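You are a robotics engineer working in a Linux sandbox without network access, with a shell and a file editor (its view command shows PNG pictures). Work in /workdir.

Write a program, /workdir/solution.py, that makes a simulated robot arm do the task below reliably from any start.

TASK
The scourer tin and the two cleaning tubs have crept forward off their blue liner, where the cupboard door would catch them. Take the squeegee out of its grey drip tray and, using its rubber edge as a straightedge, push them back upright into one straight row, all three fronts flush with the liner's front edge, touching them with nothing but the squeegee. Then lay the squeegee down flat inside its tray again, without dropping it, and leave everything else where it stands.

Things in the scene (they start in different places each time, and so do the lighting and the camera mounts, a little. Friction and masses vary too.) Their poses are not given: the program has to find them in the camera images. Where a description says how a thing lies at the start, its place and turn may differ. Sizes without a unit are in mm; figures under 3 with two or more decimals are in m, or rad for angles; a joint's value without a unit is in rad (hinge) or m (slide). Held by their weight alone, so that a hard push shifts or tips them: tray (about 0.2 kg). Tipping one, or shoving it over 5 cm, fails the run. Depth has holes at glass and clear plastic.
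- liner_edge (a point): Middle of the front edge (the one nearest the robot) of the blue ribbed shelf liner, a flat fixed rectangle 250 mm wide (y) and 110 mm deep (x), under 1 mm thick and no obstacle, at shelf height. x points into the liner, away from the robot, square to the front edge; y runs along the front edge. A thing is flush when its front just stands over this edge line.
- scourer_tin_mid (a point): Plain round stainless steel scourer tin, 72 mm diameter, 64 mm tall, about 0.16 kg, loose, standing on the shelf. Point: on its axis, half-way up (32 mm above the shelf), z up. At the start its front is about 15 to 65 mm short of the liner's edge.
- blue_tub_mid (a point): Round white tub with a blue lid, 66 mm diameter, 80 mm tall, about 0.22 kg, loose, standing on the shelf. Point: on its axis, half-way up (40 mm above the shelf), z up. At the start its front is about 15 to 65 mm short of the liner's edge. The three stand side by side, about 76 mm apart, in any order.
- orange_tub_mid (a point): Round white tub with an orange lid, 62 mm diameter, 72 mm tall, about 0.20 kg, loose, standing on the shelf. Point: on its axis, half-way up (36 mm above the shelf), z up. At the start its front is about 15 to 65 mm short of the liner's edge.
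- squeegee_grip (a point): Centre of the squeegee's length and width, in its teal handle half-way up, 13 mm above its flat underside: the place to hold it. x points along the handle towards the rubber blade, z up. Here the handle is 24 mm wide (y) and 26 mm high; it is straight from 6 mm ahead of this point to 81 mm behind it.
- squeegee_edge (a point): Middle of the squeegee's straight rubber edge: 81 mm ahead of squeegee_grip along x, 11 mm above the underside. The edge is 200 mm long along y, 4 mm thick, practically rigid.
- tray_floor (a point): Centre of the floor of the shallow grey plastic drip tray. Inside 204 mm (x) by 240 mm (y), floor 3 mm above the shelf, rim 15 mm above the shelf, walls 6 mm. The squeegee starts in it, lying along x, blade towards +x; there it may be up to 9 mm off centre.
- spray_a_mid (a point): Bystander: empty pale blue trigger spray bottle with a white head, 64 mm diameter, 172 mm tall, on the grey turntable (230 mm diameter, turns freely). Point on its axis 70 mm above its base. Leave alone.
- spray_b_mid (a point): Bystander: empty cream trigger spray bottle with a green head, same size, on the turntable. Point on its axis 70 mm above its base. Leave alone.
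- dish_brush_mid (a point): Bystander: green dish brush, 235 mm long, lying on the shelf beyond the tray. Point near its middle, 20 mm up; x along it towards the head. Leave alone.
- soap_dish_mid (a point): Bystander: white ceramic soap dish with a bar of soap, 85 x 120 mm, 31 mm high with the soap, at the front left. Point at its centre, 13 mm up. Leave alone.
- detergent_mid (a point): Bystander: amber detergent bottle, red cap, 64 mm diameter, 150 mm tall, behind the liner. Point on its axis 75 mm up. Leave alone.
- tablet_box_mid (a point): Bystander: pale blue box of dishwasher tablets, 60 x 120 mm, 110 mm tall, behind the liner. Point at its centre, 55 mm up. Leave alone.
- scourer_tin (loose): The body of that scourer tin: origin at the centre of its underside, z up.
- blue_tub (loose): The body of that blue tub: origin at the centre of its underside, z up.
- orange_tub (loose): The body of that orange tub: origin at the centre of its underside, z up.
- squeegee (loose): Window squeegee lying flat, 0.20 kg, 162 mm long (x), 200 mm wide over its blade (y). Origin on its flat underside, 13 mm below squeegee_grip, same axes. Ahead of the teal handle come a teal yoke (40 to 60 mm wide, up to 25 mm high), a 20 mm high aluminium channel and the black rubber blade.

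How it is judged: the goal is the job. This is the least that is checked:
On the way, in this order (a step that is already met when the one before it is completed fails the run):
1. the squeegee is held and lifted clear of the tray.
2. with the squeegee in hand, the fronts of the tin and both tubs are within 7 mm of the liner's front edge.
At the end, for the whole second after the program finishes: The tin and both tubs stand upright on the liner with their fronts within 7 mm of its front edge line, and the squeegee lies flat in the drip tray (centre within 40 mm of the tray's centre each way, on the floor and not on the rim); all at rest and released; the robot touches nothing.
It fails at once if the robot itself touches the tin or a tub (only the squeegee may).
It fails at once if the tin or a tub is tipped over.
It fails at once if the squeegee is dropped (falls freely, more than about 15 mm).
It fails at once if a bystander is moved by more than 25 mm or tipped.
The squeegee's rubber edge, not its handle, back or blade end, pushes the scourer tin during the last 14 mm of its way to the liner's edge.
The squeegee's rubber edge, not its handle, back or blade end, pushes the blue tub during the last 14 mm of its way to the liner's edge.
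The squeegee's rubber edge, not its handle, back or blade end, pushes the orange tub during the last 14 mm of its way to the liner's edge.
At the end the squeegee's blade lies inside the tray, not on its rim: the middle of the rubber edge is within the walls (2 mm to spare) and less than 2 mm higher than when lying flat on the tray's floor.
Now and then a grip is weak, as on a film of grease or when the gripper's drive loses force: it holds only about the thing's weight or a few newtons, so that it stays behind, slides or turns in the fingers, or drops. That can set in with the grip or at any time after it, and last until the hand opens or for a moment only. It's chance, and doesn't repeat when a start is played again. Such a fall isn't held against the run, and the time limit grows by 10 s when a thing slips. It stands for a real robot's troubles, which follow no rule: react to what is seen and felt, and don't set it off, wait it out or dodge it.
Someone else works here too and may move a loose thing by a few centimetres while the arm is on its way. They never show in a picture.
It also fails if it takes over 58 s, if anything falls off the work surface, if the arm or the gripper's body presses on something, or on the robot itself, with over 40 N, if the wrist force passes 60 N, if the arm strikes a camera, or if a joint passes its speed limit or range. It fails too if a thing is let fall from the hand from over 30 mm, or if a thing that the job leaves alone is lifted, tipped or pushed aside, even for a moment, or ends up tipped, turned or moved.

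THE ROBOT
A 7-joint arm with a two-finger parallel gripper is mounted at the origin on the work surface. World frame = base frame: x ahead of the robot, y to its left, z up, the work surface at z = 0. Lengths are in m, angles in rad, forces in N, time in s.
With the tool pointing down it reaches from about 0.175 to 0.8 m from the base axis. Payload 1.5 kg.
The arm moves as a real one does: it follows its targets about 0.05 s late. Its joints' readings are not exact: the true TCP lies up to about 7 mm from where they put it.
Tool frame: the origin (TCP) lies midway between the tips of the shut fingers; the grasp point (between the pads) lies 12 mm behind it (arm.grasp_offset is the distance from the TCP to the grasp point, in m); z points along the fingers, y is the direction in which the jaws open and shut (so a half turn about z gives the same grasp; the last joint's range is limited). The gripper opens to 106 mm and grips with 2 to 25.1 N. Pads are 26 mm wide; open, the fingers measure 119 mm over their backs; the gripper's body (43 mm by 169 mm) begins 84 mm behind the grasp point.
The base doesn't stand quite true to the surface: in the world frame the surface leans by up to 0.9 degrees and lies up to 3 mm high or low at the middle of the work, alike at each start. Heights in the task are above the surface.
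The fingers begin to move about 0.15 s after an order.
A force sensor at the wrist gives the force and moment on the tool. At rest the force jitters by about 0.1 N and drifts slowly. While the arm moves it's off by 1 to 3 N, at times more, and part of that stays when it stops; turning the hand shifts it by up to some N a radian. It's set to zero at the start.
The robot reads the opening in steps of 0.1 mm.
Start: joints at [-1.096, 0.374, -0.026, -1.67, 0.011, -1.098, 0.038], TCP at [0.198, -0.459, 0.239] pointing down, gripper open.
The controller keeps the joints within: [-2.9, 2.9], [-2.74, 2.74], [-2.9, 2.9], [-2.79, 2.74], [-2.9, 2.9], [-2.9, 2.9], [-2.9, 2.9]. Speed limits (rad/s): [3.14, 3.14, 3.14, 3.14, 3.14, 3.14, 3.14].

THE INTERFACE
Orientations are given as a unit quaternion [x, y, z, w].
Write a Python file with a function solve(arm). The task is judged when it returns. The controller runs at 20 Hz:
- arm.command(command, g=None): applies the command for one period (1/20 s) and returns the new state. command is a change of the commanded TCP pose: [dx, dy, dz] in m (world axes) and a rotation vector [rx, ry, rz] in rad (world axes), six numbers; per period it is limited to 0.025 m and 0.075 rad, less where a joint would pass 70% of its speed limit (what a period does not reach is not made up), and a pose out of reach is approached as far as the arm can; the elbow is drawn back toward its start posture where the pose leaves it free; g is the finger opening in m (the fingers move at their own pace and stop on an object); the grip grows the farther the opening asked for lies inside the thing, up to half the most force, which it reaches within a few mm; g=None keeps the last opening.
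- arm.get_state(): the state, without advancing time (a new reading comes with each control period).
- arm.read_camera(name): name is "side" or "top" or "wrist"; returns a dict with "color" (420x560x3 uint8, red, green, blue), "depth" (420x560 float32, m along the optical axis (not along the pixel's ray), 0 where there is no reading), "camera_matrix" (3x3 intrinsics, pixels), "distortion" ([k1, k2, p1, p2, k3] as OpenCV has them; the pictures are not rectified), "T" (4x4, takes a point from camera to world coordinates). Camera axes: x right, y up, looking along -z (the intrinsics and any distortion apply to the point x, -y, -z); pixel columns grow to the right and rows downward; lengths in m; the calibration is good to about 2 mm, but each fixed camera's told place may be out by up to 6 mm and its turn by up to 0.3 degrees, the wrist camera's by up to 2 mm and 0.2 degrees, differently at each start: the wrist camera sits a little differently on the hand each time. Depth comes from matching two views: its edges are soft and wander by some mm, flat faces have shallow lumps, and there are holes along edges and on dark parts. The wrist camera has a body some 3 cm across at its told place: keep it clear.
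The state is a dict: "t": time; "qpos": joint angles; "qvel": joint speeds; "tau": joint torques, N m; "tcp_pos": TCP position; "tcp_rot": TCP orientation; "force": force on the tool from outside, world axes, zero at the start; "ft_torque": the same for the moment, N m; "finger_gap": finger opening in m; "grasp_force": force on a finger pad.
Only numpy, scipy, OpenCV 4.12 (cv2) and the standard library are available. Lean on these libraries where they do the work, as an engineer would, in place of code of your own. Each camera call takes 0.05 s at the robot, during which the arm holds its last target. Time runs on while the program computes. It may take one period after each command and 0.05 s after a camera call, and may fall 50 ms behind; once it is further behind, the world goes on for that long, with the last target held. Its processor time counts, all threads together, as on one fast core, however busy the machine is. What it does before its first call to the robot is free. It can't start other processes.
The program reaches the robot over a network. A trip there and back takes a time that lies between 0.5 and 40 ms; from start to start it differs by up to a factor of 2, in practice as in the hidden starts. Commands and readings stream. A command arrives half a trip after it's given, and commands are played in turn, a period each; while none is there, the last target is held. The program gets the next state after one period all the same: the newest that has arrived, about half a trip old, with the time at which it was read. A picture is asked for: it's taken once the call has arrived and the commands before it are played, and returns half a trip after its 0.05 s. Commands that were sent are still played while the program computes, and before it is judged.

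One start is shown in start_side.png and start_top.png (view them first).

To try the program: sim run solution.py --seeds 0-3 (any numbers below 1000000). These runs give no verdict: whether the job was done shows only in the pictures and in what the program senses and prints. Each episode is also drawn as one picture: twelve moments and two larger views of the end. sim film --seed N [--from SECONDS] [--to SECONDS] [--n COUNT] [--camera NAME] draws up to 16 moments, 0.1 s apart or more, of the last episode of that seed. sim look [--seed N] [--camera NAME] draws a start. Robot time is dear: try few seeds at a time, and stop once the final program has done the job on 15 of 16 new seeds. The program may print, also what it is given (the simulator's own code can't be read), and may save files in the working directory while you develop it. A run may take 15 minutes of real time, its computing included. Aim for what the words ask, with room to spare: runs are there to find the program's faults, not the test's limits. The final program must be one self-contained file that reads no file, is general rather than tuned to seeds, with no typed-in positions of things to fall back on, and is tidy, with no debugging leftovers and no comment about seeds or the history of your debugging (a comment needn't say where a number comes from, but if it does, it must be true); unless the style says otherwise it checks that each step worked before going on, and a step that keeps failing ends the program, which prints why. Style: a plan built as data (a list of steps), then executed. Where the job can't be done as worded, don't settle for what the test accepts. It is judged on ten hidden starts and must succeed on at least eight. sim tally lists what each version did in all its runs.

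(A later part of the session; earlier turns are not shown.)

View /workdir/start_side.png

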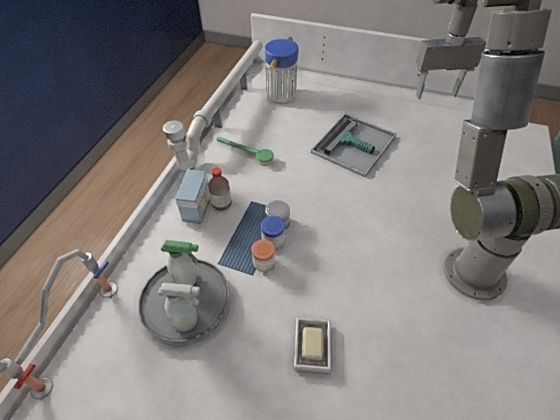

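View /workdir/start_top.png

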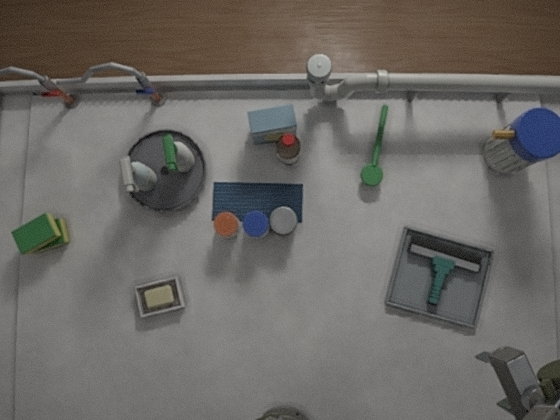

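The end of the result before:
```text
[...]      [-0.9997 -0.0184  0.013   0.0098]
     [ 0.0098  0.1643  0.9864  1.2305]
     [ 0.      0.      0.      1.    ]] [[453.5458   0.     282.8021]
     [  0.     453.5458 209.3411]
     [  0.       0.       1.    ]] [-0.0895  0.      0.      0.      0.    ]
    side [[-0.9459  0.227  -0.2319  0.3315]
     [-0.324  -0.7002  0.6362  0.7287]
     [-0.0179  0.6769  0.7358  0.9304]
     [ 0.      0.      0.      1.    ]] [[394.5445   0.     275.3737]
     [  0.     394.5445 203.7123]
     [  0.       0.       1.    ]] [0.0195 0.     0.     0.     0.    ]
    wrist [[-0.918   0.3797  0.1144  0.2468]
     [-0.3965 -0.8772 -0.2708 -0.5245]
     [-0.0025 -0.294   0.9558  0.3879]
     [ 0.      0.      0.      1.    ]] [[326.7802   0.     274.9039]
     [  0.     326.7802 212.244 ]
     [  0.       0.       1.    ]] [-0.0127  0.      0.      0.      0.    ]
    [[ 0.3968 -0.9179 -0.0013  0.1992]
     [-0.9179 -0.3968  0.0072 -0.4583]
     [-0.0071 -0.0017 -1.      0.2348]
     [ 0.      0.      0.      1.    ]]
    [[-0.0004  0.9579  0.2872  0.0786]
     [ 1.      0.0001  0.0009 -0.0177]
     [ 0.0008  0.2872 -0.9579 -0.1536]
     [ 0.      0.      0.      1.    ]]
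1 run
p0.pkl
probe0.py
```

```bash
cd /workdir; cat > dev/u.py <<'E'
import numpy as np, cv2, pickle
np.set_printoptions(precision=4,suppress=True,linewidth=160)
def cloud(c):
    h,w=c['depth'].shape
    uv=np.stack(np.meshgrid(np.arange(w),np.arange(h)),-1).reshape(-1,1,2).astype(np.float32)
    n=cv2.undistortPoints(uv,c['camera_matrix'],np.asarray(c['distortion'])).reshape(h,w,2)
    r=np.dstack([n[...,0],-n[...,1],-np.ones((h,w))])
    return (r*c['depth'][...,None])@c['T'][:3,:3].T+c['T'][:3,3]
def plane(P,m):
    q=P[m&(abs(P[...,2])<.02)][::7]
    A=np.c_[q[:,:2],np.ones(len(q))];k=np.ones(len(q),bool)
    for t in (.01,.006,.004,.003,.002):
        c=np.linalg.lstsq(A[k],q[k,2],rcond=None)[0];k=abs(A@c-q[:,2])<t
    return c,np.std((A@c-q[:,2])[k]),k.mean()
def viz(c,lo=-.005,hi=.035,s=1.6):
    P=cloud(c);m=c['depth']>0;pl=plane(P,m);print(pl)
    H=P[...,2]-P[...,:2]@pl[0][:2]-pl[0][2]
    v=cv2.applyColorMap((np.clip((H-lo)/(hi-lo),0,1)*255).astype(np.uint8),cv2.COLORMAP_TURBO);v[~m]=0
    return cv2.resize(np.hstack([c['color'][...,::-1],v]),None,fx=s,fy=s)
E
cd dev; python3 -c "
from u import *
s,d=pickle.load(open('p0.pkl','rb'))
cv2.imwrite('../m.png',np.vstack([viz(d['top'],hi=.09),viz(d['wrist'])]))
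for n,pts in (('top',[(425,270),(260,172),(234,203),(263,194),(292,193),(389,189),(233,123),(440,300),(300,300),(530,130),(30,240)]),('wrist',[(60,140),(100,170),(130,130),(30,100),(70,80),(300,100)])):
  h=cv2.cvtColor(cv2.blur(d[n]['color'],(3,3)),cv2.COLOR_RGB2HSV)
  print([tuple(map(int,h[y,x])) for x,y in pts])
"
```

View /workdir/m.png

```text
(array([ 0.0054, -0.0087, -0.0086]), np.float64(0.001110856540722765), np.float64(0.47531802196848))
(array([ 0.0191, -0.0216, -0.0069]), np.float64(0.0008908101954944658), np.float64(0.8798400290856208))
[(85, 89, 95), (105, 94, 84), (112, 135, 123), (10, 145, 144), (45, 9, 117), (63, 94, 114), (98, 47, 124), (70, 7, 117), (20, 10, 147), (113, 92, 163), (64, 118, 80)]
[(86, 111, 87), (86, 105, 90), (80, 7, 106), (15, 13, 38), (50, 8, 93), (20, 11, 144)]
```

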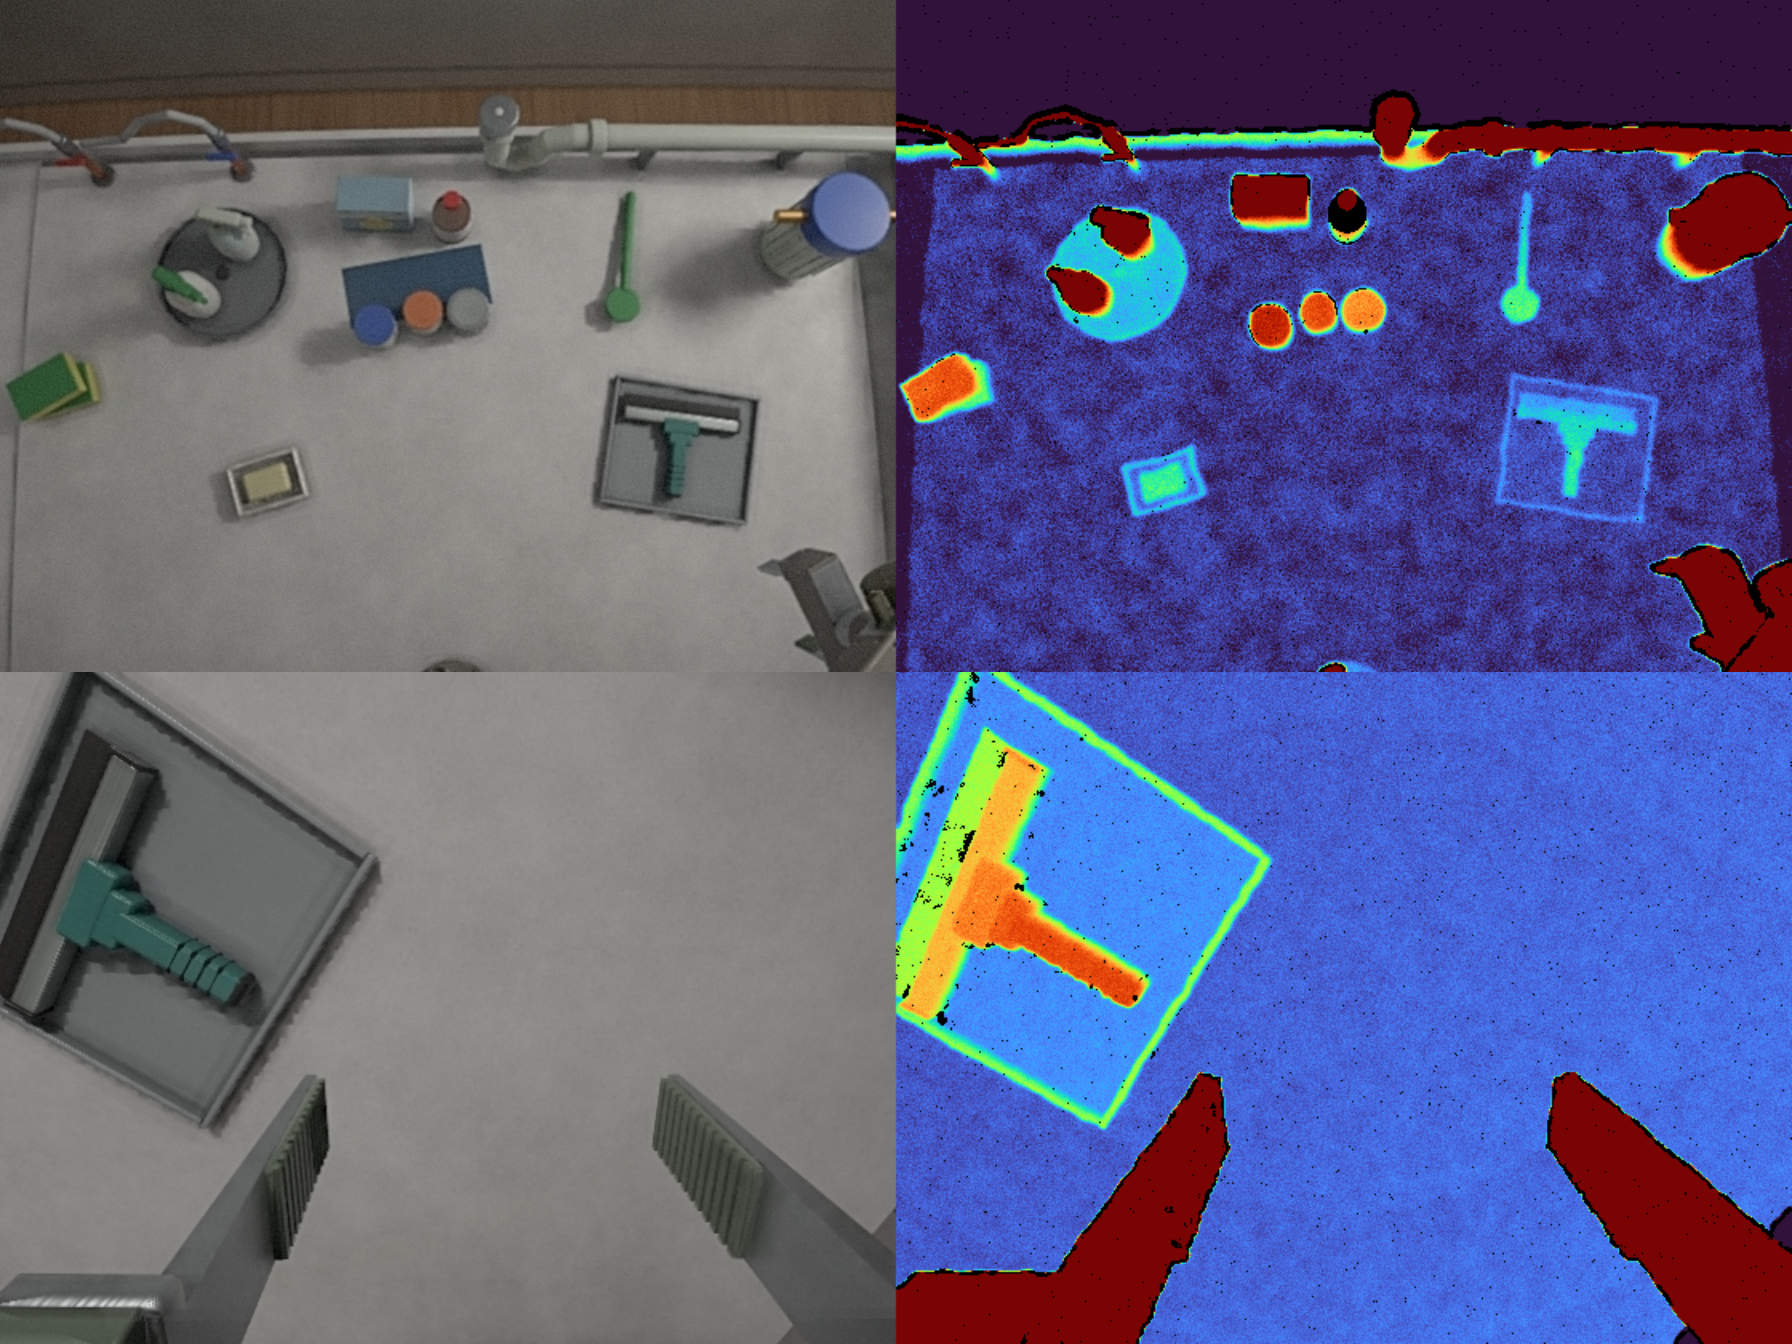

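```bash
cd /workdir; cat dev/u.py > dev/probe1.py; cat >> dev/probe1.py <<'E'
from scipy.spatial.transform import Rotation as R
def down(y): return R.from_euler('z',y)*R.from_euler('x',np.pi)
def solve(arm):
    log=[]
    def snap(tag,n='wrist'):
        c=arm.read_camera(n);s=arm.get_state();log.append((tag,s,c));print(tag,round(s['t'],2),s['tcp_pos'],s['force'],s['ft_torque'],s['finger_gap'],s['grasp_force']);return c
    def wait(n,g=None):
        for _ in range(n): s=arm.command(np.zeros(6),g)
    def move(p,r,v=.25,g=None):
        s=arm.get_state();d=np.r_[p-s['tcp_pos'],(r*R.from_quat(s['tcp_rot']).inv()).as_rotvec()]
        n=int(max(np.linalg.norm(d[:3])/v,np.linalg.norm(d[3:])/.8,.4)*20)+1
        for k in np.diff((1-np.cos(np.linspace(0,np.pi,n+1)))/2): arm.command(d*k,g)
        e=[]
        for _ in range(7):
            s=arm.command(np.zeros(6));e.append(np.linalg.norm(p-s['tcp_pos'])*1e3)
        print('  err',np.round(e,1),(p-s['tcp_pos'])*1e3,(r*R.from_quat(s['tcp_rot']).inv()).as_rotvec())
    def ana(c):
        P=cloud(c);m=c['depth']>0;pl=plane(P,m)[0];H=P[...,2]-P[...,:2]@pl[:2]-pl[2]
        return P,m,H,cv2.cvtColor(cv2.blur(c['color'],(3,3)),cv2.COLOR_RGB2HSV),pl
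    def big(m):
        n,l,st,_=cv2.connectedComponentsWithStats(m.astype(np.uint8));return l==1+st[1:,4].argmax()
    def sq(c):
        P,m,H,h,pl=ana(c)
        q=P[big(m&(H>.022)&(H<.04)&(h[...,0]>76)&(h[...,0]<95)&(h[...,1]>55))]
        c0=q[:,:2].mean(0);a=np.linalg.svd(q[:,:2]-c0,full_matrices=False)[2][0];a*=np.sign(a[0])
        t=(q[:,:2]-c0)@a
        return np.r_[c0+a*(np.percentile(t,.5)+.076),np.percentile(q[:,2],70)-.013],np.arctan2(a[1],a[0])
    c=snap('top','top');g,y=sq(c)
    P,m,H,h,pl=ana(c)
    q=P[big(m&(abs(H)<.008)&(h[...,0]>97)&(h[...,0]<118)&(h[...,1]>55))]
    (cx,cy),_,a=cv2.minAreaRect(q[:,:2].astype(np.float32));ly=np.radians((a+45)%90-45)
    lx=np.array([np.cos(ly),np.sin(ly),0]);E=np.array([cx,cy,0])-.055*lx;print(g,y,E,ly)
    Z=np.array([0,0,1.]);X=lambda y:np.array([np.cos(y),np.sin(y),0])
    move(g+.13*Z-.02*X(y),down(y));g,y=sq(snap('sq_hi'));print(g,y)
    move(g+.05*Z-.012*X(y),down(y),g=.06);g,y=sq(snap('sq_lo'));print(g,y)
    G=g-.012*X(y)-.007*Z
    move(G,down(y),.08);snap('sq_at')
    for i in range(14):
        s=arm.command(np.zeros(6),0.);print(s['finger_gap'],round(s['grasp_force'],1),end='|')
    snap('closed');move(G+.12*Z,down(y),.15);snap('lifted')
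    move(E-.10*lx+.15*Z,down(ly));snap('lin_a');snap('lin_top','top');snap('lin_side','side')
    move(E-.14*lx+.15*Z,down(ly));snap('lin_b')
    move(E-.11*lx+.22*Z,down(ly));snap('lin_c')
    move(E-.18*lx+.12*Z,down(ly));snap('lin_d')
    move(E-.18*lx+.022*Z,down(ly),.1);snap('low')
    move(E-.12*lx+.022*Z,down(ly),.05);snap('p1')
    move(E-.09*lx+.022*Z,down(ly),.04);snap('p2')
    move(E-.11*lx+.022*Z,down(ly),.1);snap('back')
    move(E-.11*lx+.11*Z,down(ly),.15);snap('up')
    move(G+.12*Z,down(y));snap('overtray');snap('overtray_top','top');snap('overtray_side','side')
    move(G+.006*Z,down(y),.12)
    for i in range(24):
        s=arm.command([0,0,-.0005,0,0,0]);print(round((s['tcp_pos']-G)[2]*1e3,1),s['force'].round(1),end='|')
        if s['force'][2]>7:break
    wait(10,.06);move(G+.12*Z,down(y));snap('end')
    pickle.dump(log,open('dev/p1.pkl','wb'))
E
sim run dev/probe1.py --seeds 2
```

```text
seed 2: ran (23.41 s, 0.16 s of it while the program computed)
  peaks (forces smoothed over 0.04 s; joint_speed as a share of its limit): {'wrist_N': 51.94, 'joint_speed': 0.32}
  printed:
    top 0.06 [ 0.1992 -0.4583  0.2348] [-0.096  -0.2765 -0.0961] [ 0.0071 -0.0037  0.001 ] 0.106 0.0
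    [ 0.504  -0.3788  0.0278] -0.18010657464726088 [0.6621 0.0278 0.    ] -0.12232977466975423
      err [2.3 2.6 3.4 3.9 4.1 4.4 4.5] [ 1.0886  1.0519 -4.239 ] [0.0037 0.0072 0.0005]
    sq_hi 1.82 [ 0.4833 -0.3762  0.162 ] [-0.1548  0.5689 -0.0841] [-0.0044  0.0075 -0.0016] 0.106 0.0
    [ 0.5046 -0.3867  0.0246] -0.19618901763842153
      err [4.9 4.2 1.2 0.6 0.3 0.4 0.3] [-0.1991 -0.2276 -0.095 ] [-0.0001  0.0002 -0.0003]
    sq_lo 2.69 [ 0.4932 -0.3844  0.0751] [0.0068 0.5721 0.1365] [-0.007  -0.003  -0.0051] 0.06 0.0
    [ 0.5046 -0.3867  0.0241] -0.19637724364522188
      err [2.  1.9 1.5 1.9 2.2 1.5 0.9] [ 0.3617 -0.3251  0.7057] [-0.001  -0.0008 -0.    ]
    sq_at 3.86 [ 0.4925 -0.3841  0.0164] [0.0068 0.335  0.2705] [-0.0004 -0.0047  0.0002] 0.06 0.0
    0.06 0.0|0.06 0.0|0.06 0.0|0.0575 0.0|0.049375 0.0|0.039375 0.0|0.028625 0.0|0.024 12.5|0.024 12.5|0.024 12.5|0.024 12.5|0.024 8.4|0.024125 7.0|0.024125 6.9|closed 4.62 [ 0.4926 -0.3842  0.0161] [ 0.2845  0.5159 -0.0099] [-0.1328  0.0063  0.0222] 0.024125 6.86792179942131
      err [1.6 1.  0.9 0.8 0.7 0.4 0.7] [0.6667 0.1529 0.0609] [-0.0008 -0.0005  0.0012]
    lifted 5.89 [ 0.4922 -0.3847  0.1371] [-0.0325  0.3747  0.2876] [-0.0027  0.0065  0.0097] 0.0005 0.0
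      err [2.1 1.6 0.4 1.1 1.  0.6 0.5] [-0.5152  0.111  -0.0344] [ 0.0004  0.0003 -0.0001]
    lin_a 8.06 [0.5633 0.0399 0.15  ] [0.0059 0.4024 0.1237] [ 0.004  -0.0004  0.002 ] 0.0005 0.0
    lin_top 8.12 [0.5634 0.04   0.15  ] [0.2747 0.7302 0.2413] [ 0.0093 -0.0053 -0.0032] 0.0005 0.0
    lin_side 8.19 [0.5633 0.0401 0.15  ] [ 0.3246  0.6776 -0.1979] [ 0.0057 -0.0022 -0.0061] 0.0005 0.0
      err [1.2 1.1 0.6 0.4 0.2 0.6 0.5] [ 0.4578 -0.0841  0.2005] [-0.0001 -0.0006 -0.0001]
    lin_b 9.06 [0.5229 0.0449 0.1499] [0.0782 0.5057 0.1939] [ 0.0052 -0.0084 -0.0003] 0.0005 0.0
      err [1.8 1.  0.6 0.5 0.7 0.3 0.3] [-0.1623 -0.2266  0.0438] [-0.0001 -0.0002 -0.0007]
    lin_c 9.93 [0.5532 0.0413 0.2204] [-0.068   0.351   0.1645] [ 0.0016 -0.0075  0.0002] 0.0005 0.0
      err [2.7 1.7 0.4 0.2 0.3 0.2 0.3] [-0.2957 -0.0028 -0.1624] [-0.0003  0.0007  0.0004]
    lin_d 10.84 [0.4835 0.0497 0.1201] [-0.1753  0.407  -0.1406] [-0.0014  0.0052 -0.0085] 0.0005 0.0
      err [1.  0.7 0.5 0.9 0.8 0.5 0.8] [ 0.5524 -0.1424  0.6098] [ 0.0002 -0.0014 -0.0004]
    low 12.26 [0.483  0.0499 0.0215] [0.1723 0.3209 0.1346] [ 0.0128 -0.0136 -0.0045] 0.0005 0.0
      err [0.2 0.2 0.2 0.2 0.1 0.2 0.1] [-0.1093 -0.0603 -0.0154] [-0.0001 -0.0003 -0.0005]
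    p1 13.93 [0.5431 0.0424 0.022 ] [ 0.3493  0.8813 -0.1317] [ 0.004 -0.008 -0.003] 0.0005 0.0
      err [0.2 0.1 0.1 0.1 0.1 0.1 0.1] [-0.0121 -0.0111  0.0838] [ 0.0001 -0.0001  0.0005]
    p2 15.09 [0.5728 0.0388 0.0219] [-0.4143  0.7602 -0.0417] [ 0.0118 -0.0079 -0.0006] 0.0005 0.0
      err [0.7 0.6 0.5 0.5 0.6 0.5 0.5] [-0.1215 -0.0787 -0.5073] [-0.0002  0.0011  0.    ]
    back 15.96 [0.5529 0.0412 0.0225] [0.1225 0.8675 0.2222] [ 0.0035 -0.0012 -0.0021] 0.0005 0.0
      err [1.6 0.9 0.7 0.2 0.5 0.7 0.6] [ 0.3403 -0.2289  0.4425] [ 0.     -0.001  -0.0003]
    up 16.98 [0.5525 0.0415 0.1095] [ 0.0429  0.4831 -0.0205] [0.0093 0.0012 0.0026] 0.0005 0.0
      err [1.4 0.7 0.8 1.3 0.8 0.7 1. ] [-0.8037 -0.4425  0.3267] [-0.0006 -0.     -0.0012]
    overtray 19.14 [ 0.4939 -0.3838  0.1368] [ 0.0436  0.5759 -0.1053] [ 0.0112 -0.0114  0.0014] 0.0005 0.0
    overtray_top 19.21 [ 0.4937 -0.3841  0.1371] [-0.1513  0.8466  0.1131] [ 0.0058 -0.0075 -0.0062] 0.0005 0.0
    overtray_side 19.27 [ 0.4936 -0.3843  0.1371] [-0.0841  0.317  -0.1393] [-0.0004 -0.0084 -0.0046] 0.0005 0.0
      err [14.  14.  13.9 14.  14.  14.  14. ] [ -1.9452   3.3216 -13.4145] [ 0.0075  0.0025 -0.0001]
    19.4 [-7.4 11.7 49.3]|  err [12.5 13.1 16.  16.3 15.8 15.9 16.4] [ 3.3641 -4.0711 15.4844] [-0.0104 -0.0051  0.001 ]
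    end 22.04 [ 0.4896 -0.3804  0.1219] [ 0.0785  0.3931 -0.0632] [-0.0007 -0.0134 -0.0031] 0.06 0.0
seed 2 drawn, picture: /workdir/pics/film_2_2.png
1 run
```

```bash
cd /workdir/dev; python3 -c "
from u import *
L={t:(s,c) for t,s,c in pickle.load(open('p1.pkl','rb'))}
for t in L: print(t,plane(cloud(L[t][1]),L[t][1]['depth']>0))
v=[viz(L[t][1],s=.9,hi=h) for t,h in (('sq_hi',.035),('sq_lo',.035),('closed',.035),('lifted',.035),('lin_a',.09),('lin_c',.09),('p2',.09),('up',.09))]
cv2.imwrite('../m.png',np.hstack([np.vstack(v[:4]),np.vstack(v[4:])]))
"
```

View /workdir/m.png

```text
top (array([ 0.0103, -0.0123,  0.0023]), np.float64(0.0011108275732680123), np.float64(0.5137593813964066))
sq_hi (array([ 0.0199, -0.0197, -0.0077]), np.float64(0.0008324062839729964), np.float64(0.8052758528274436))
sq_lo (array([ 0.0193, -0.0223, -0.0082]), np.float64(0.0011629346061019033), np.float64(0.7348274239767333))
sq_at (array([ 0.0154, -0.0291, -0.0078]), np.float64(0.00102017779297913), np.float64(0.8320574162679426))
closed (array([ 0.0156, -0.0289, -0.0078]), np.float64(0.0010282620120346552), np.float64(0.8336699290559785))
lifted (array([ 0.0197, -0.0201, -0.0079]), np.float64(0.0008445445923109445), np.float64(0.7892267267267268))
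lin_a (array([ 0.0208, -0.0103, -0.0072]), np.float64(0.0007163345887259008), np.float64(0.9582508058565381))
lin_top (array([ 0.01  , -0.0122,  0.0024]), np.float64(0.0011035356221958644), np.float64(0.49816778228367614))
lin_side (array([ 0.0121, -0.0117, -0.0073]), np.float64(0.0010930407585480462), np.float64(0.5509691989210213))
lin_b (array([ 0.02  , -0.0101, -0.0066]), np.float64(0.0006915373918341876), np.float64(0.9605704374638658))
lin_c (array([ 0.0205, -0.0101, -0.0066]), np.float64(0.0007640828149920109), np.float64(0.9542338405906283))
lin_d (array([ 0.0199, -0.0101, -0.0064]), np.float64(0.0006802048920275495), np.float64(0.9676205599088681))
low (array([ 0.0199, -0.0106, -0.007 ]), np.float64(0.0006256913125936975), np.float64(0.9834901070385987))
p1 (array([ 0.0202, -0.0108, -0.0075]), np.float64(0.0005918932675059777), np.float64(0.9897336561743342))
p2 (array([ 0.0238, -0.011 , -0.0096]), np.float64(0.0006105422412441462), np.float64(0.9823164803111327))
back (array([ 0.0209, -0.0107, -0.0079]), np.float64(0.0005902541791290468), np.float64(0.9881408010349846))
up (array([ 0.0208, -0.0106, -0.0074]), np.float64(0.000669358215072474), np.float64(0.9624703877644321))
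overtray (array([ 0.0198, -0.0201, -0.0079]), np.float64(0.0008395387274115114), np.float64(0.78857421875))
overtray_top (array([ 0.0106, -0.0122,  0.0022]), np.float64(0.0011077399685586156), np.float64(0.5005365080987175))
overtray_side (array([ 0.0121, -0.0116, -0.0073]), np.float64(0.0010866688939064055), np.float64(0.5541575492341356))
end (array([ 0.0201, -0.0218, -0.0085]), np.float64(0.0009651544148487342), np.float64(0.7822379120225299))
(array([ 0.0199, -0.0197, -0.0077]), np.float64(0.0008324062839729964), np.float64(0.8052758528274436))
(array([ 0.0193, -0.0223, -0.0082]), np.float64(0.0011629346061019033), np.float64(0.7348274239767333))
(array([ 0.0156, -0.0289, -0.0078]), np.float64(0.0010282620120346552), np.float64(0.8336699290559785))
(array([ 0.0197, -0.0201, -0.0079]), np.float64(0.0008445445923109445), np.float64(0.7892267267267268))
(array([ 0.0208, -0.0103, -0.0072]), np.float64(0.0007163345887259008), np.float64(0.9582508058565381))
(array([ 0.0205, -0.0101, -0.0066]), np.float64(0.0007640828149920109), np.float64(0.9542338405906283))
(array([ 0.0238, -0.011 , -0.0096]), np.float64(0.0006105422412441462), np.float64(0.9823164803111327))
(array([ 0.0208, -0.0106, -0.0074]), np.float64(0.000669358215072474), np.float64(0.9624703877644321))
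```

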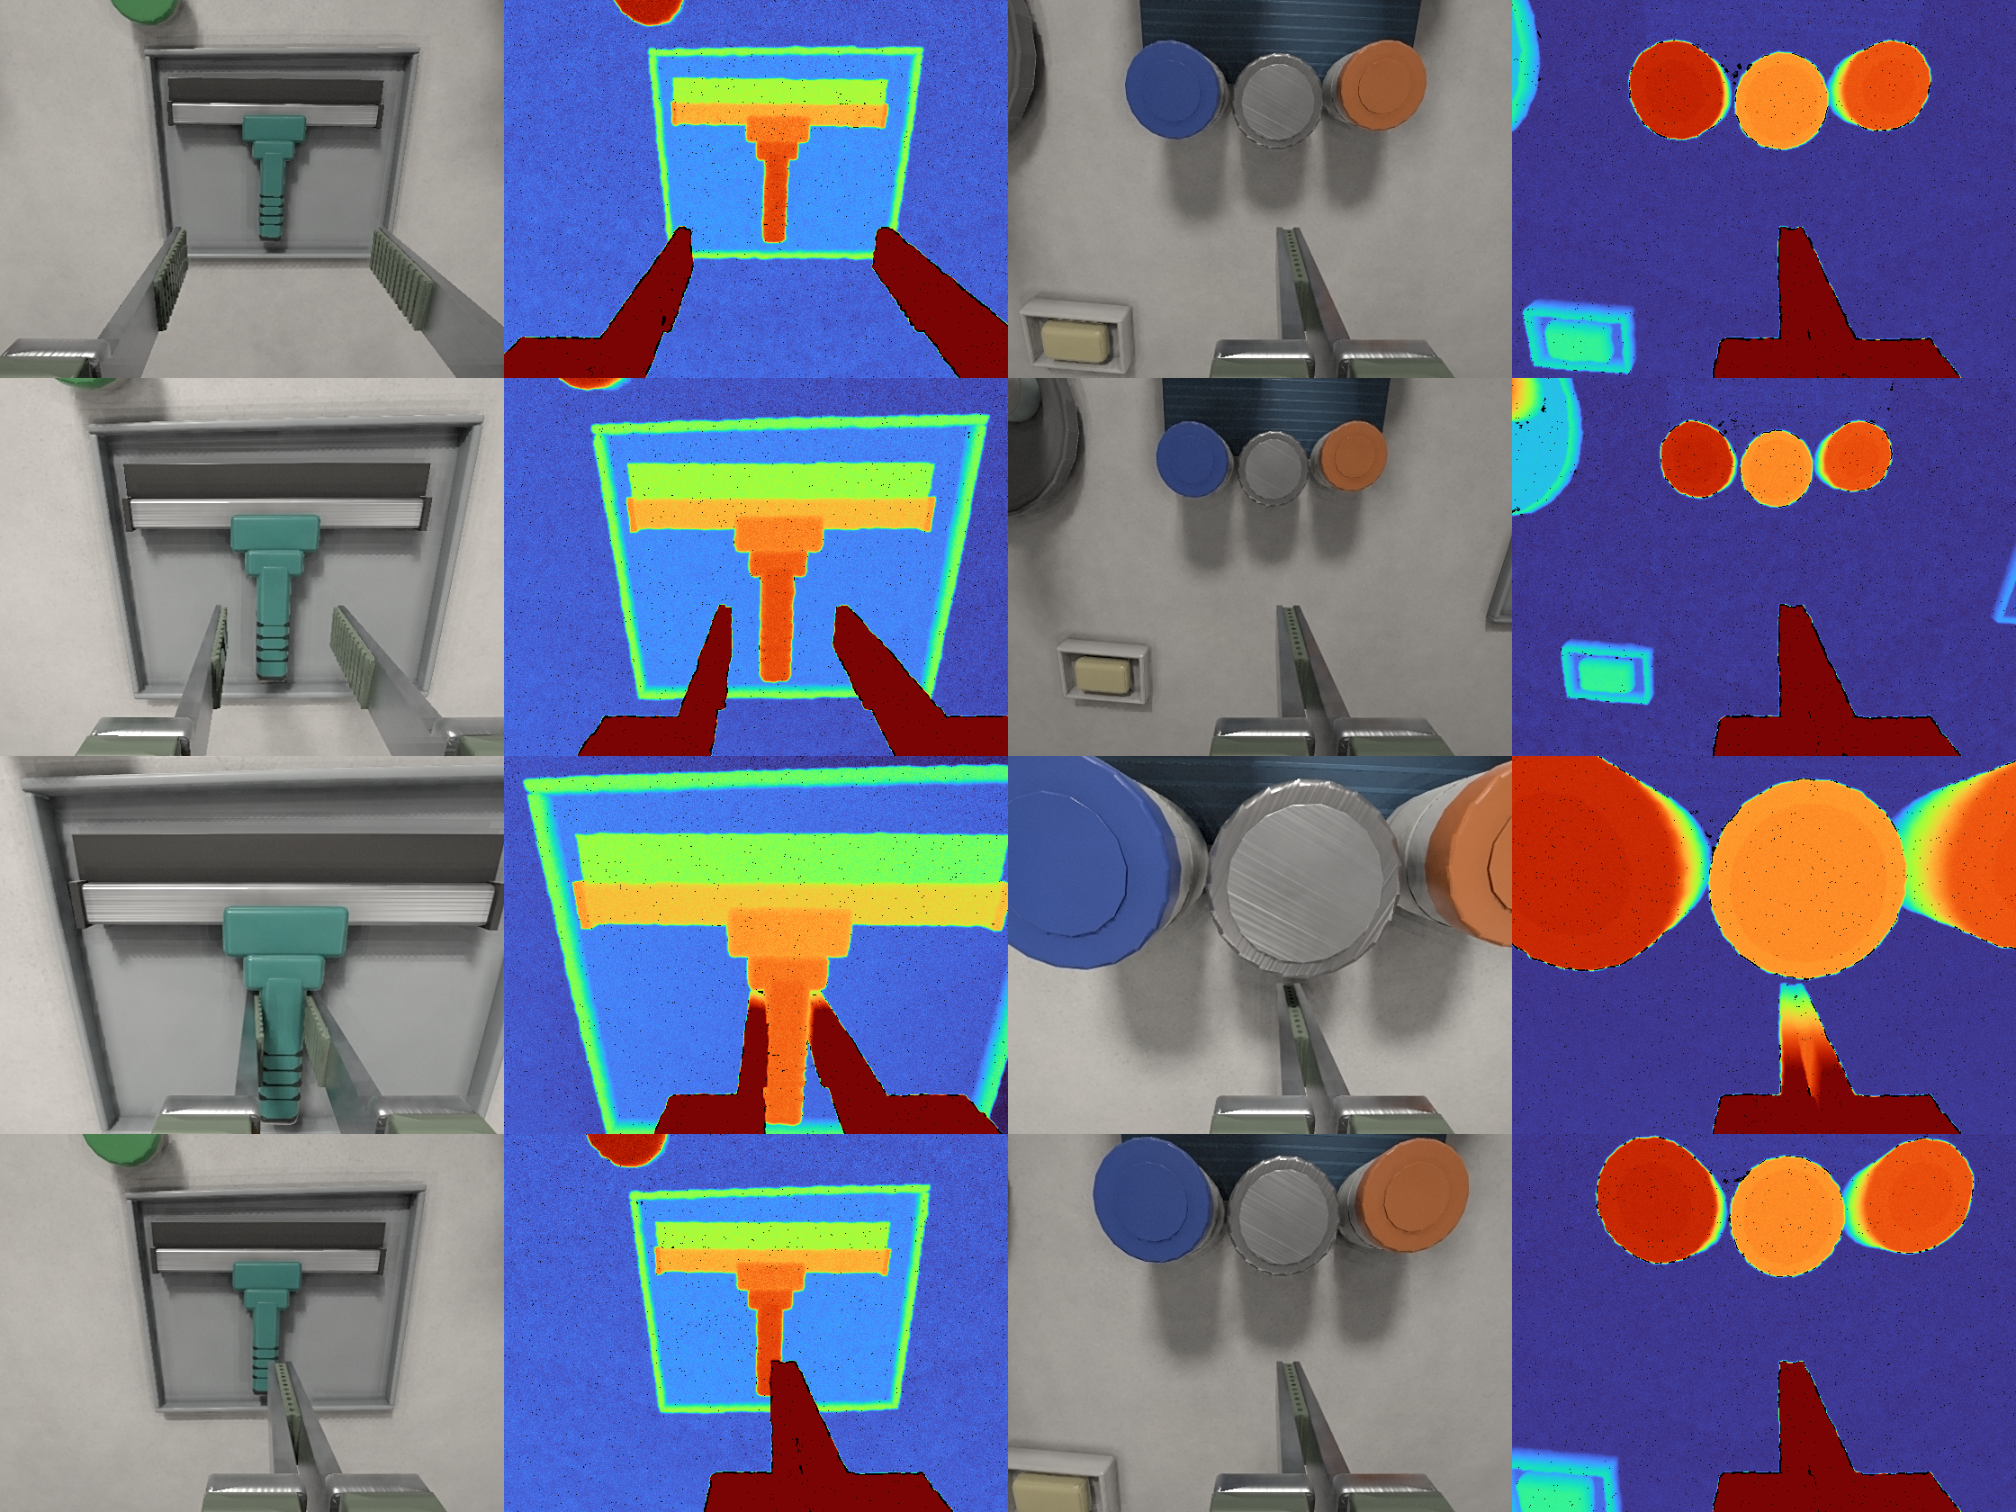

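```bash
cd /workdir; sim film --seed 2 --from 4.3 --to 5.4 --n 12 --camera wrist; cd dev; python3 -c "
from u import *
from scipy.spatial.transform import Rotation as R
L={t:(s,c) for t,s,c in pickle.load(open('p1.pkl','rb'))}
c=L['sq_lo'][1];P=cloud(c);m=c['depth']>0;pl=[ 0.0199, -0.0197, -0.0077]
H=P[...,2]-P[...,:2]@pl[:2]-pl[2]
y=-.1964;q=(P[...,:2]-[.5046,-.3867])@np.array([[np.cos(y),-np.sin(y)],[np.sin(y),np.cos(y)]])
q=q[m]*1e3;h=H[m]*1e3;col=c['color'][m]
for yy in (0,16,25,60):
  print('y',yy,' '.join(f'{x}:{np.median(h[(abs(q[:,0]-x)<1)&(abs(abs(q[:,1])-yy)<2)]):.0f}' for x in range(-110,120,2)))
for xx in (-60,-10,15,35,52,70):
  print('x',xx,' '.join(f'{x}:{np.median(h[(abs(q[:,1]-x)<1)&(abs(q[:,0]-xx)<2)]):.0f}' for x in (range(-36,38,2) if xx<40 else list(range(-130,-90,2))+list(range(92,134,2)))))
s,c=L['lin_c'];P=cloud(c);Q=R.from_quat(s['tcp_rot']).inv().apply(P[(c['depth']>0)&(c['depth']<.2)]-s['tcp_pos'])*1e3
for z in range(-50,6,3):
  k=abs(Q[:,2]-z)<1.5
  if k.sum()>5:print(z,k.sum(),np.percentile(Q[k,0],[50,90]),np.percentile(Q[k,1],[2,98]))
v=[viz(L[t][1],s=1.3,hi=h) for t,h in (('lin_top',.09),('lin_side',.09),('overtray_side',.04))]
cv2.imwrite('../m.png',np.vstack(v))
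"
```

View /workdir/m.png

```text
picture: /workdir/pics/part_0_2.png
y 0 -110:11 -108:13 -106:14 -104:9 -102:8 -100:nan -98:8 -96:12 -94:13 -92:nan -90:nan -88:20 -86:23 -84:24 -82:27 -80:28 -78:28 -76:28 -74:28 -72:28 -70:28 -68:28 -66:28 -64:28 -62:28 -60:28 -58:28 -56:28 -54:28 -52:29 -50:28 -48:28 -46:28 -44:28 -42:28 -40:28 -38:28 -36:28 -34:28 -32:28 -30:28 -28:28 -26:28 -24:28 -22:28 -20:28 -18:28 -16:28 -14:28 -12:28 -10:28 -8:28 -6:28 -4:28 -2:28 0:28 2:28 4:28 6:28 8:28 10:27 12:27 14:27 16:27 18:27 20:27 22:25 24:25 26:25 28:25 30:25 32:25 34:25 36:25 38:25 40:25 42:25 44:24 46:22 48:22 50:22 52:22 54:22 56:18 58:15 60:15 62:15 64:15 66:15 68:15 70:15 72:15 74:15 76:15 78:12 80:2 82:2 84:2 86:2 88:2 90:2 92:2 94:2 96:2 98:2 100:13 102:14 104:13 106:6 108:-1 110:-1 112:-1 114:-1 116:-1 118:-1
y 16 -110:12 -108:14 -106:14 -104:8 -102:2 -100:2 -98:2 -96:2 -94:2 -92:2 -90:2 -88:2 -86:2 -84:2 -82:2 -80:3 -78:2 -76:3 -74:2 -72:2 -70:2 -68:3 -66:3 -64:2 -62:2 -60:3 -58:2 -56:2 -54:2 -52:3 -50:2 -48:2 -46:2 -44:3 -42:2 -40:2 -38:2 -36:2 -34:3 -32:2 -30:2 -28:3 -26:2 -24:2 -22:2 -20:2 -18:2 -16:2 -14:2 -12:2 -10:2 -8:2 -6:2 -4:5 -2:9 0:15 2:22 4:26 6:27 8:27 10:27 12:27 14:27 16:27 18:27 20:27 22:25 24:25 26:25 28:25 30:25 32:25 34:26 36:25 38:25 40:25 42:25 44:24 46:22 48:22 50:22 52:22 54:21 56:17 58:15 60:15 62:15 64:15 66:15 68:15 70:15 72:15 74:15 76:15 78:11 80:2 82:2 84:2 86:2 88:2 90:2 92:2 94:2 96:2 98:2 100:13 102:14 104:13 106:6 108:-0 110:-1 112:-1 114:-1 116:-1 118:-1
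y 25 -110:13 -108:14 -106:13 -104:8 -102:2 -100:2 -98:2 -96:2 -94:2 -92:2 -90:2 -88:2 -86:2 -84:2 -82:2 -80:2 -78:2 -76:2 -74:2 -72:2 -70:2 -68:2 -66:2 -64:2 -62:2 -60:2 -58:2 -56:2 -54:2 -52:2 -50:2 -48:2 -46:2 -44:2 -42:2 -40:2 -38:2 -36:2 -34:2 -32:2 -30:2 -28:2 -26:2 -24:2 -22:2 -20:2 -18:2 -16:2 -14:2 -12:2 -10:2 -8:2 -6:2 -4:2 -2:2 0:2 2:2 4:2 6:2 8:2 10:2 12:2 14:3 16:5 18:14 20:19 22:24 24:25 26:25 28:25 30:25 32:25 34:25 36:25 38:25 40:25 42:25 44:24 46:22 48:22 50:22 52:22 54:22 56:18 58:15 60:15 62:15 64:15 66:15 68:15 70:15 72:15 74:15 76:15 78:13 80:2 82:2 84:2 86:2 88:2 90:2 92:2 94:2 96:2 98:3 100:12 102:14 104:13 106:6 108:-1 110:-1 112:-1 114:-1 116:-1 118:-1
y 60 -110:11 -108:nan -106:14 -104:12 -102:6 -100:2 -98:2 -96:2 -94:2 -92:2 -90:2 -88:3 -86:2 -84:9 -82:13 -80:nan -78:58 -76:nan -74:nan -72:nan -70:9 -68:3 -66:3 -64:2 -62:2 -60:2 -58:2 -56:2 -54:2 -52:2 -50:2 -48:2 -46:2 -44:2 -42:2 -40:2 -38:2 -36:2 -34:2 -32:2 -30:2 -28:2 -26:2 -24:2 -22:2 -20:2 -18:2 -16:2 -14:2 -12:2 -10:2 -8:2 -6:2 -4:2 -2:2 0:2 2:2 4:2 6:2 8:2 10:2 12:2 14:2 16:2 18:2 20:2 22:2 24:2 26:2 28:2 30:2 32:2 34:8 36:18 38:21 40:22 42:22 44:22 46:22 48:22 50:22 52:22 54:22 56:18 58:15 60:15 62:15 64:15 66:15 68:15 70:15 72:15 74:15 76:15 78:14 80:3 82:2 84:2 86:2 88:2 90:2 92:2 94:2 96:2 98:3 100:13 102:14 104:14 106:4 108:-1 110:-1 112:-1 114:-1 116:-1 118:-1
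x -60 -36:2 -34:2 -32:2 -30:2 -28:2 -26:2 -24:2 -22:2 -20:3 -18:3 -16:3 -14:16 -12:22 -10:27 -8:28 -6:28 -4:28 -2:28 0:28 2:28 4:28 6:28 8:28 10:27 12:20 14:2 16:2 18:2 20:3 22:2 24:2 26:2 28:2 30:2 32:2 34:2 36:nan
x -10 -36:2 -34:137 -32:137 -30:100 -28:2 -26:2 -24:2 -22:2 -20:2 -18:2 -16:3 -14:15 -12:24 -10:27 -8:28 -6:28 -4:28 -2:28 0:28 2:28 4:28 6:28 8:28 10:26 12:7 14:2 16:2 18:2 20:2 22:2 24:2 26:2 28:2 30:105 32:136 34:2 36:3
x 15 -36:2 -34:2 -32:2 -30:2 -28:2 -26:3 -24:8 -22:11 -20:22 -18:26 -16:27 -14:27 -12:27 -10:27 -8:27 -6:27 -4:27 -2:27 0:27 2:27 4:27 6:27 8:27 10:27 12:27 14:27 16:27 18:26 20:18 22:3 24:2 26:3 28:3 30:3 32:2 34:2 36:2
x 35 -36:17 -34:17 -32:18 -30:20 -28:24 -26:25 -24:25 -22:25 -20:25 -18:25 -16:25 -14:25 -12:25 -10:25 -8:25 -6:25 -4:25 -2:25 0:25 2:25 4:25 6:25 8:25 10:25 12:25 14:25 16:25 18:25 20:25 22:25 24:25 26:25 28:23 30:14 32:16 34:18 36:18
x 52 -130:13 -128:14 -126:9 -124:2 -122:2 -120:2 -118:2 -116:2 -114:2 -112:4 -110:7 -108:9 -106:13 -104:nan -102:19 -100:23 -98:23 -96:23 -94:22 -92:22 92:22 94:22 96:24 98:24 100:21 102:16 104:13 106:7 108:5 110:2 112:2 114:7 116:14 118:14 120:12 122:7 124:6 126:1 128:-1 130:-1 132:-1
x 70 -130:13 -128:13 -126:8 -124:8 -122:2 -120:2 -118:2 -116:2 -114:2 -112:2 -110:2 -108:2 -106:6 -104:9 -102:11 -100:14 -98:15 -96:15 -94:15 -92:15 92:15 94:15 96:15 98:15 100:12 102:7 104:6 106:2 108:2 110:2 112:2 114:7 116:13 118:14 120:11 122:7 124:3 126:2 128:-1 130:-1 132:-1
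-50 286 [11.2399 12.1032] [-8.6884  7.7605]
-47 231 [11.4102 12.0863] [-8.4611 12.1589]
-44 193 [11.3874 12.0978] [-8.5557 10.474 ]
-41 193 [11.2577 12.0187] [-8.4299 14.9157]
-38 177 [11.3325 12.0138] [-8.1708  8.9054]
-35 155 [11.3942 12.0197] [-7.9896  7.5081]
-32 159 [11.42   12.0907] [-8.0798  8.492 ]
-29 129 [11.4547 11.9682] [-7.7786 10.229 ]
-26 123 [11.2776 11.9742] [-7.5007  8.4585]
-23 127 [11.3074 12.0569] [-7.6024 14.9692]
-20 102 [11.2307 12.0173] [-7.4727  9.3131]
-17 95 [11.114  11.9352] [-7.1779  7.0058]
-14 75 [11.1428 11.8302] [-6.7563  8.4063]
-11 82 [10.8182 11.9049] [-6.7803  8.7584]
-8 83 [10.9098 11.7778] [-6.6272  6.3516]
-5 52 [10.9586 11.7817] [-6.2756  6.6337]
-2 31 [ 7.6966 11.2259] [-6.5427 39.5677]
1 18 [-2.1134  9.0822] [-6.4234 78.2708]
4 17 [-6.5251  7.753 ] [-6.1533 12.4064]
(array([ 0.01  , -0.0122,  0.0024]), np.float64(0.0011035356221958644), np.float64(0.49816778228367614))
(array([ 0.0121, -0.0117, -0.0073]), np.float64(0.0010930407585480462), np.float64(0.5509691989210213))
(array([ 0.0121, -0.0116, -0.0073]), np.float64(0.0010866688939064055), np.float64(0.5541575492341356))
numpy/_core/fromnumeric.py:3860: RuntimeWarning: Mean of empty slice.
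  return _methods._mean(a, axis=axis, dtype=dtype,
numpy/_core/_methods.py:144: RuntimeWarning: invalid value encountered in scalar divide
  ret = ret.dtype.type(ret / rcount)
```

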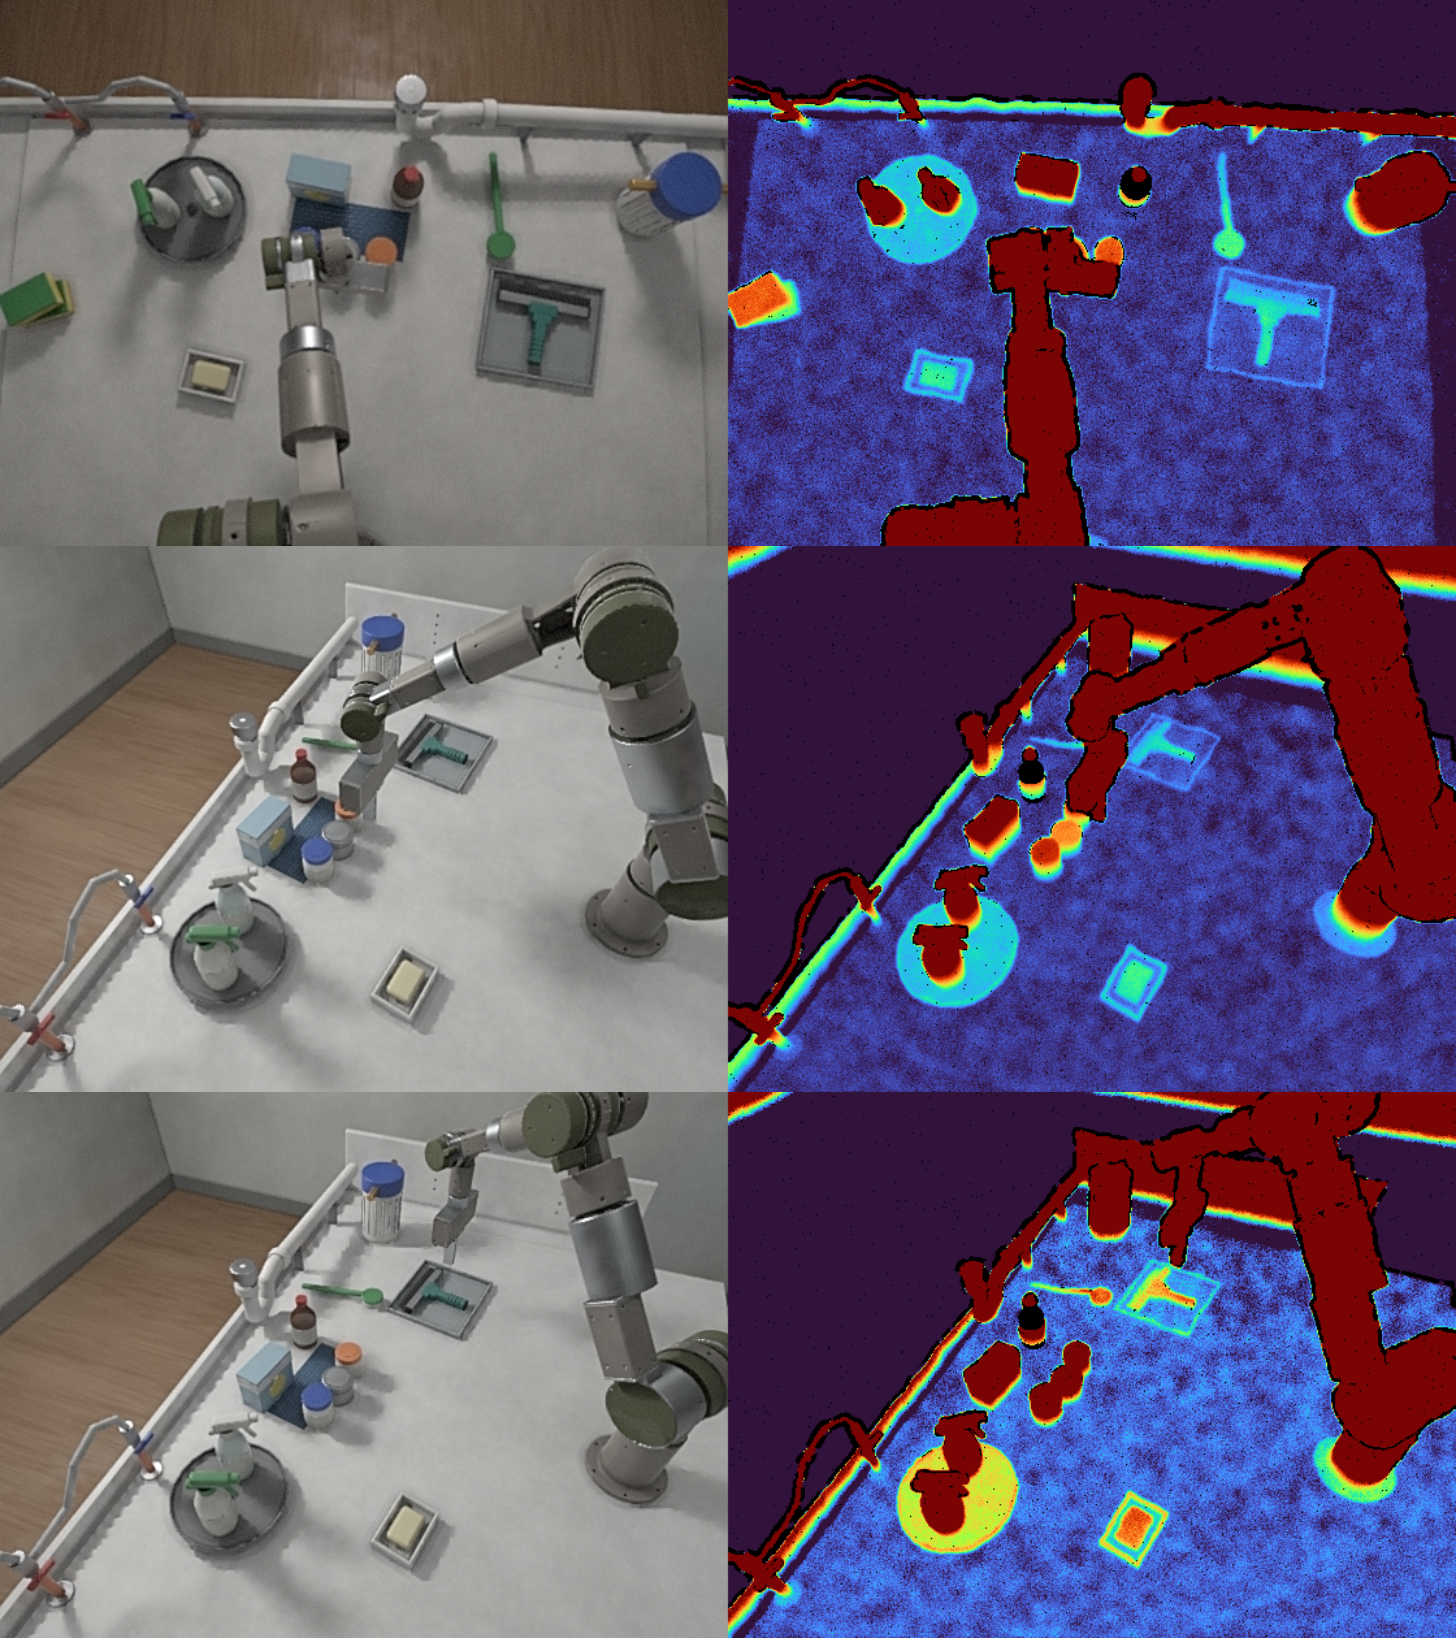

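View /workdir/pics/part_0_2.png

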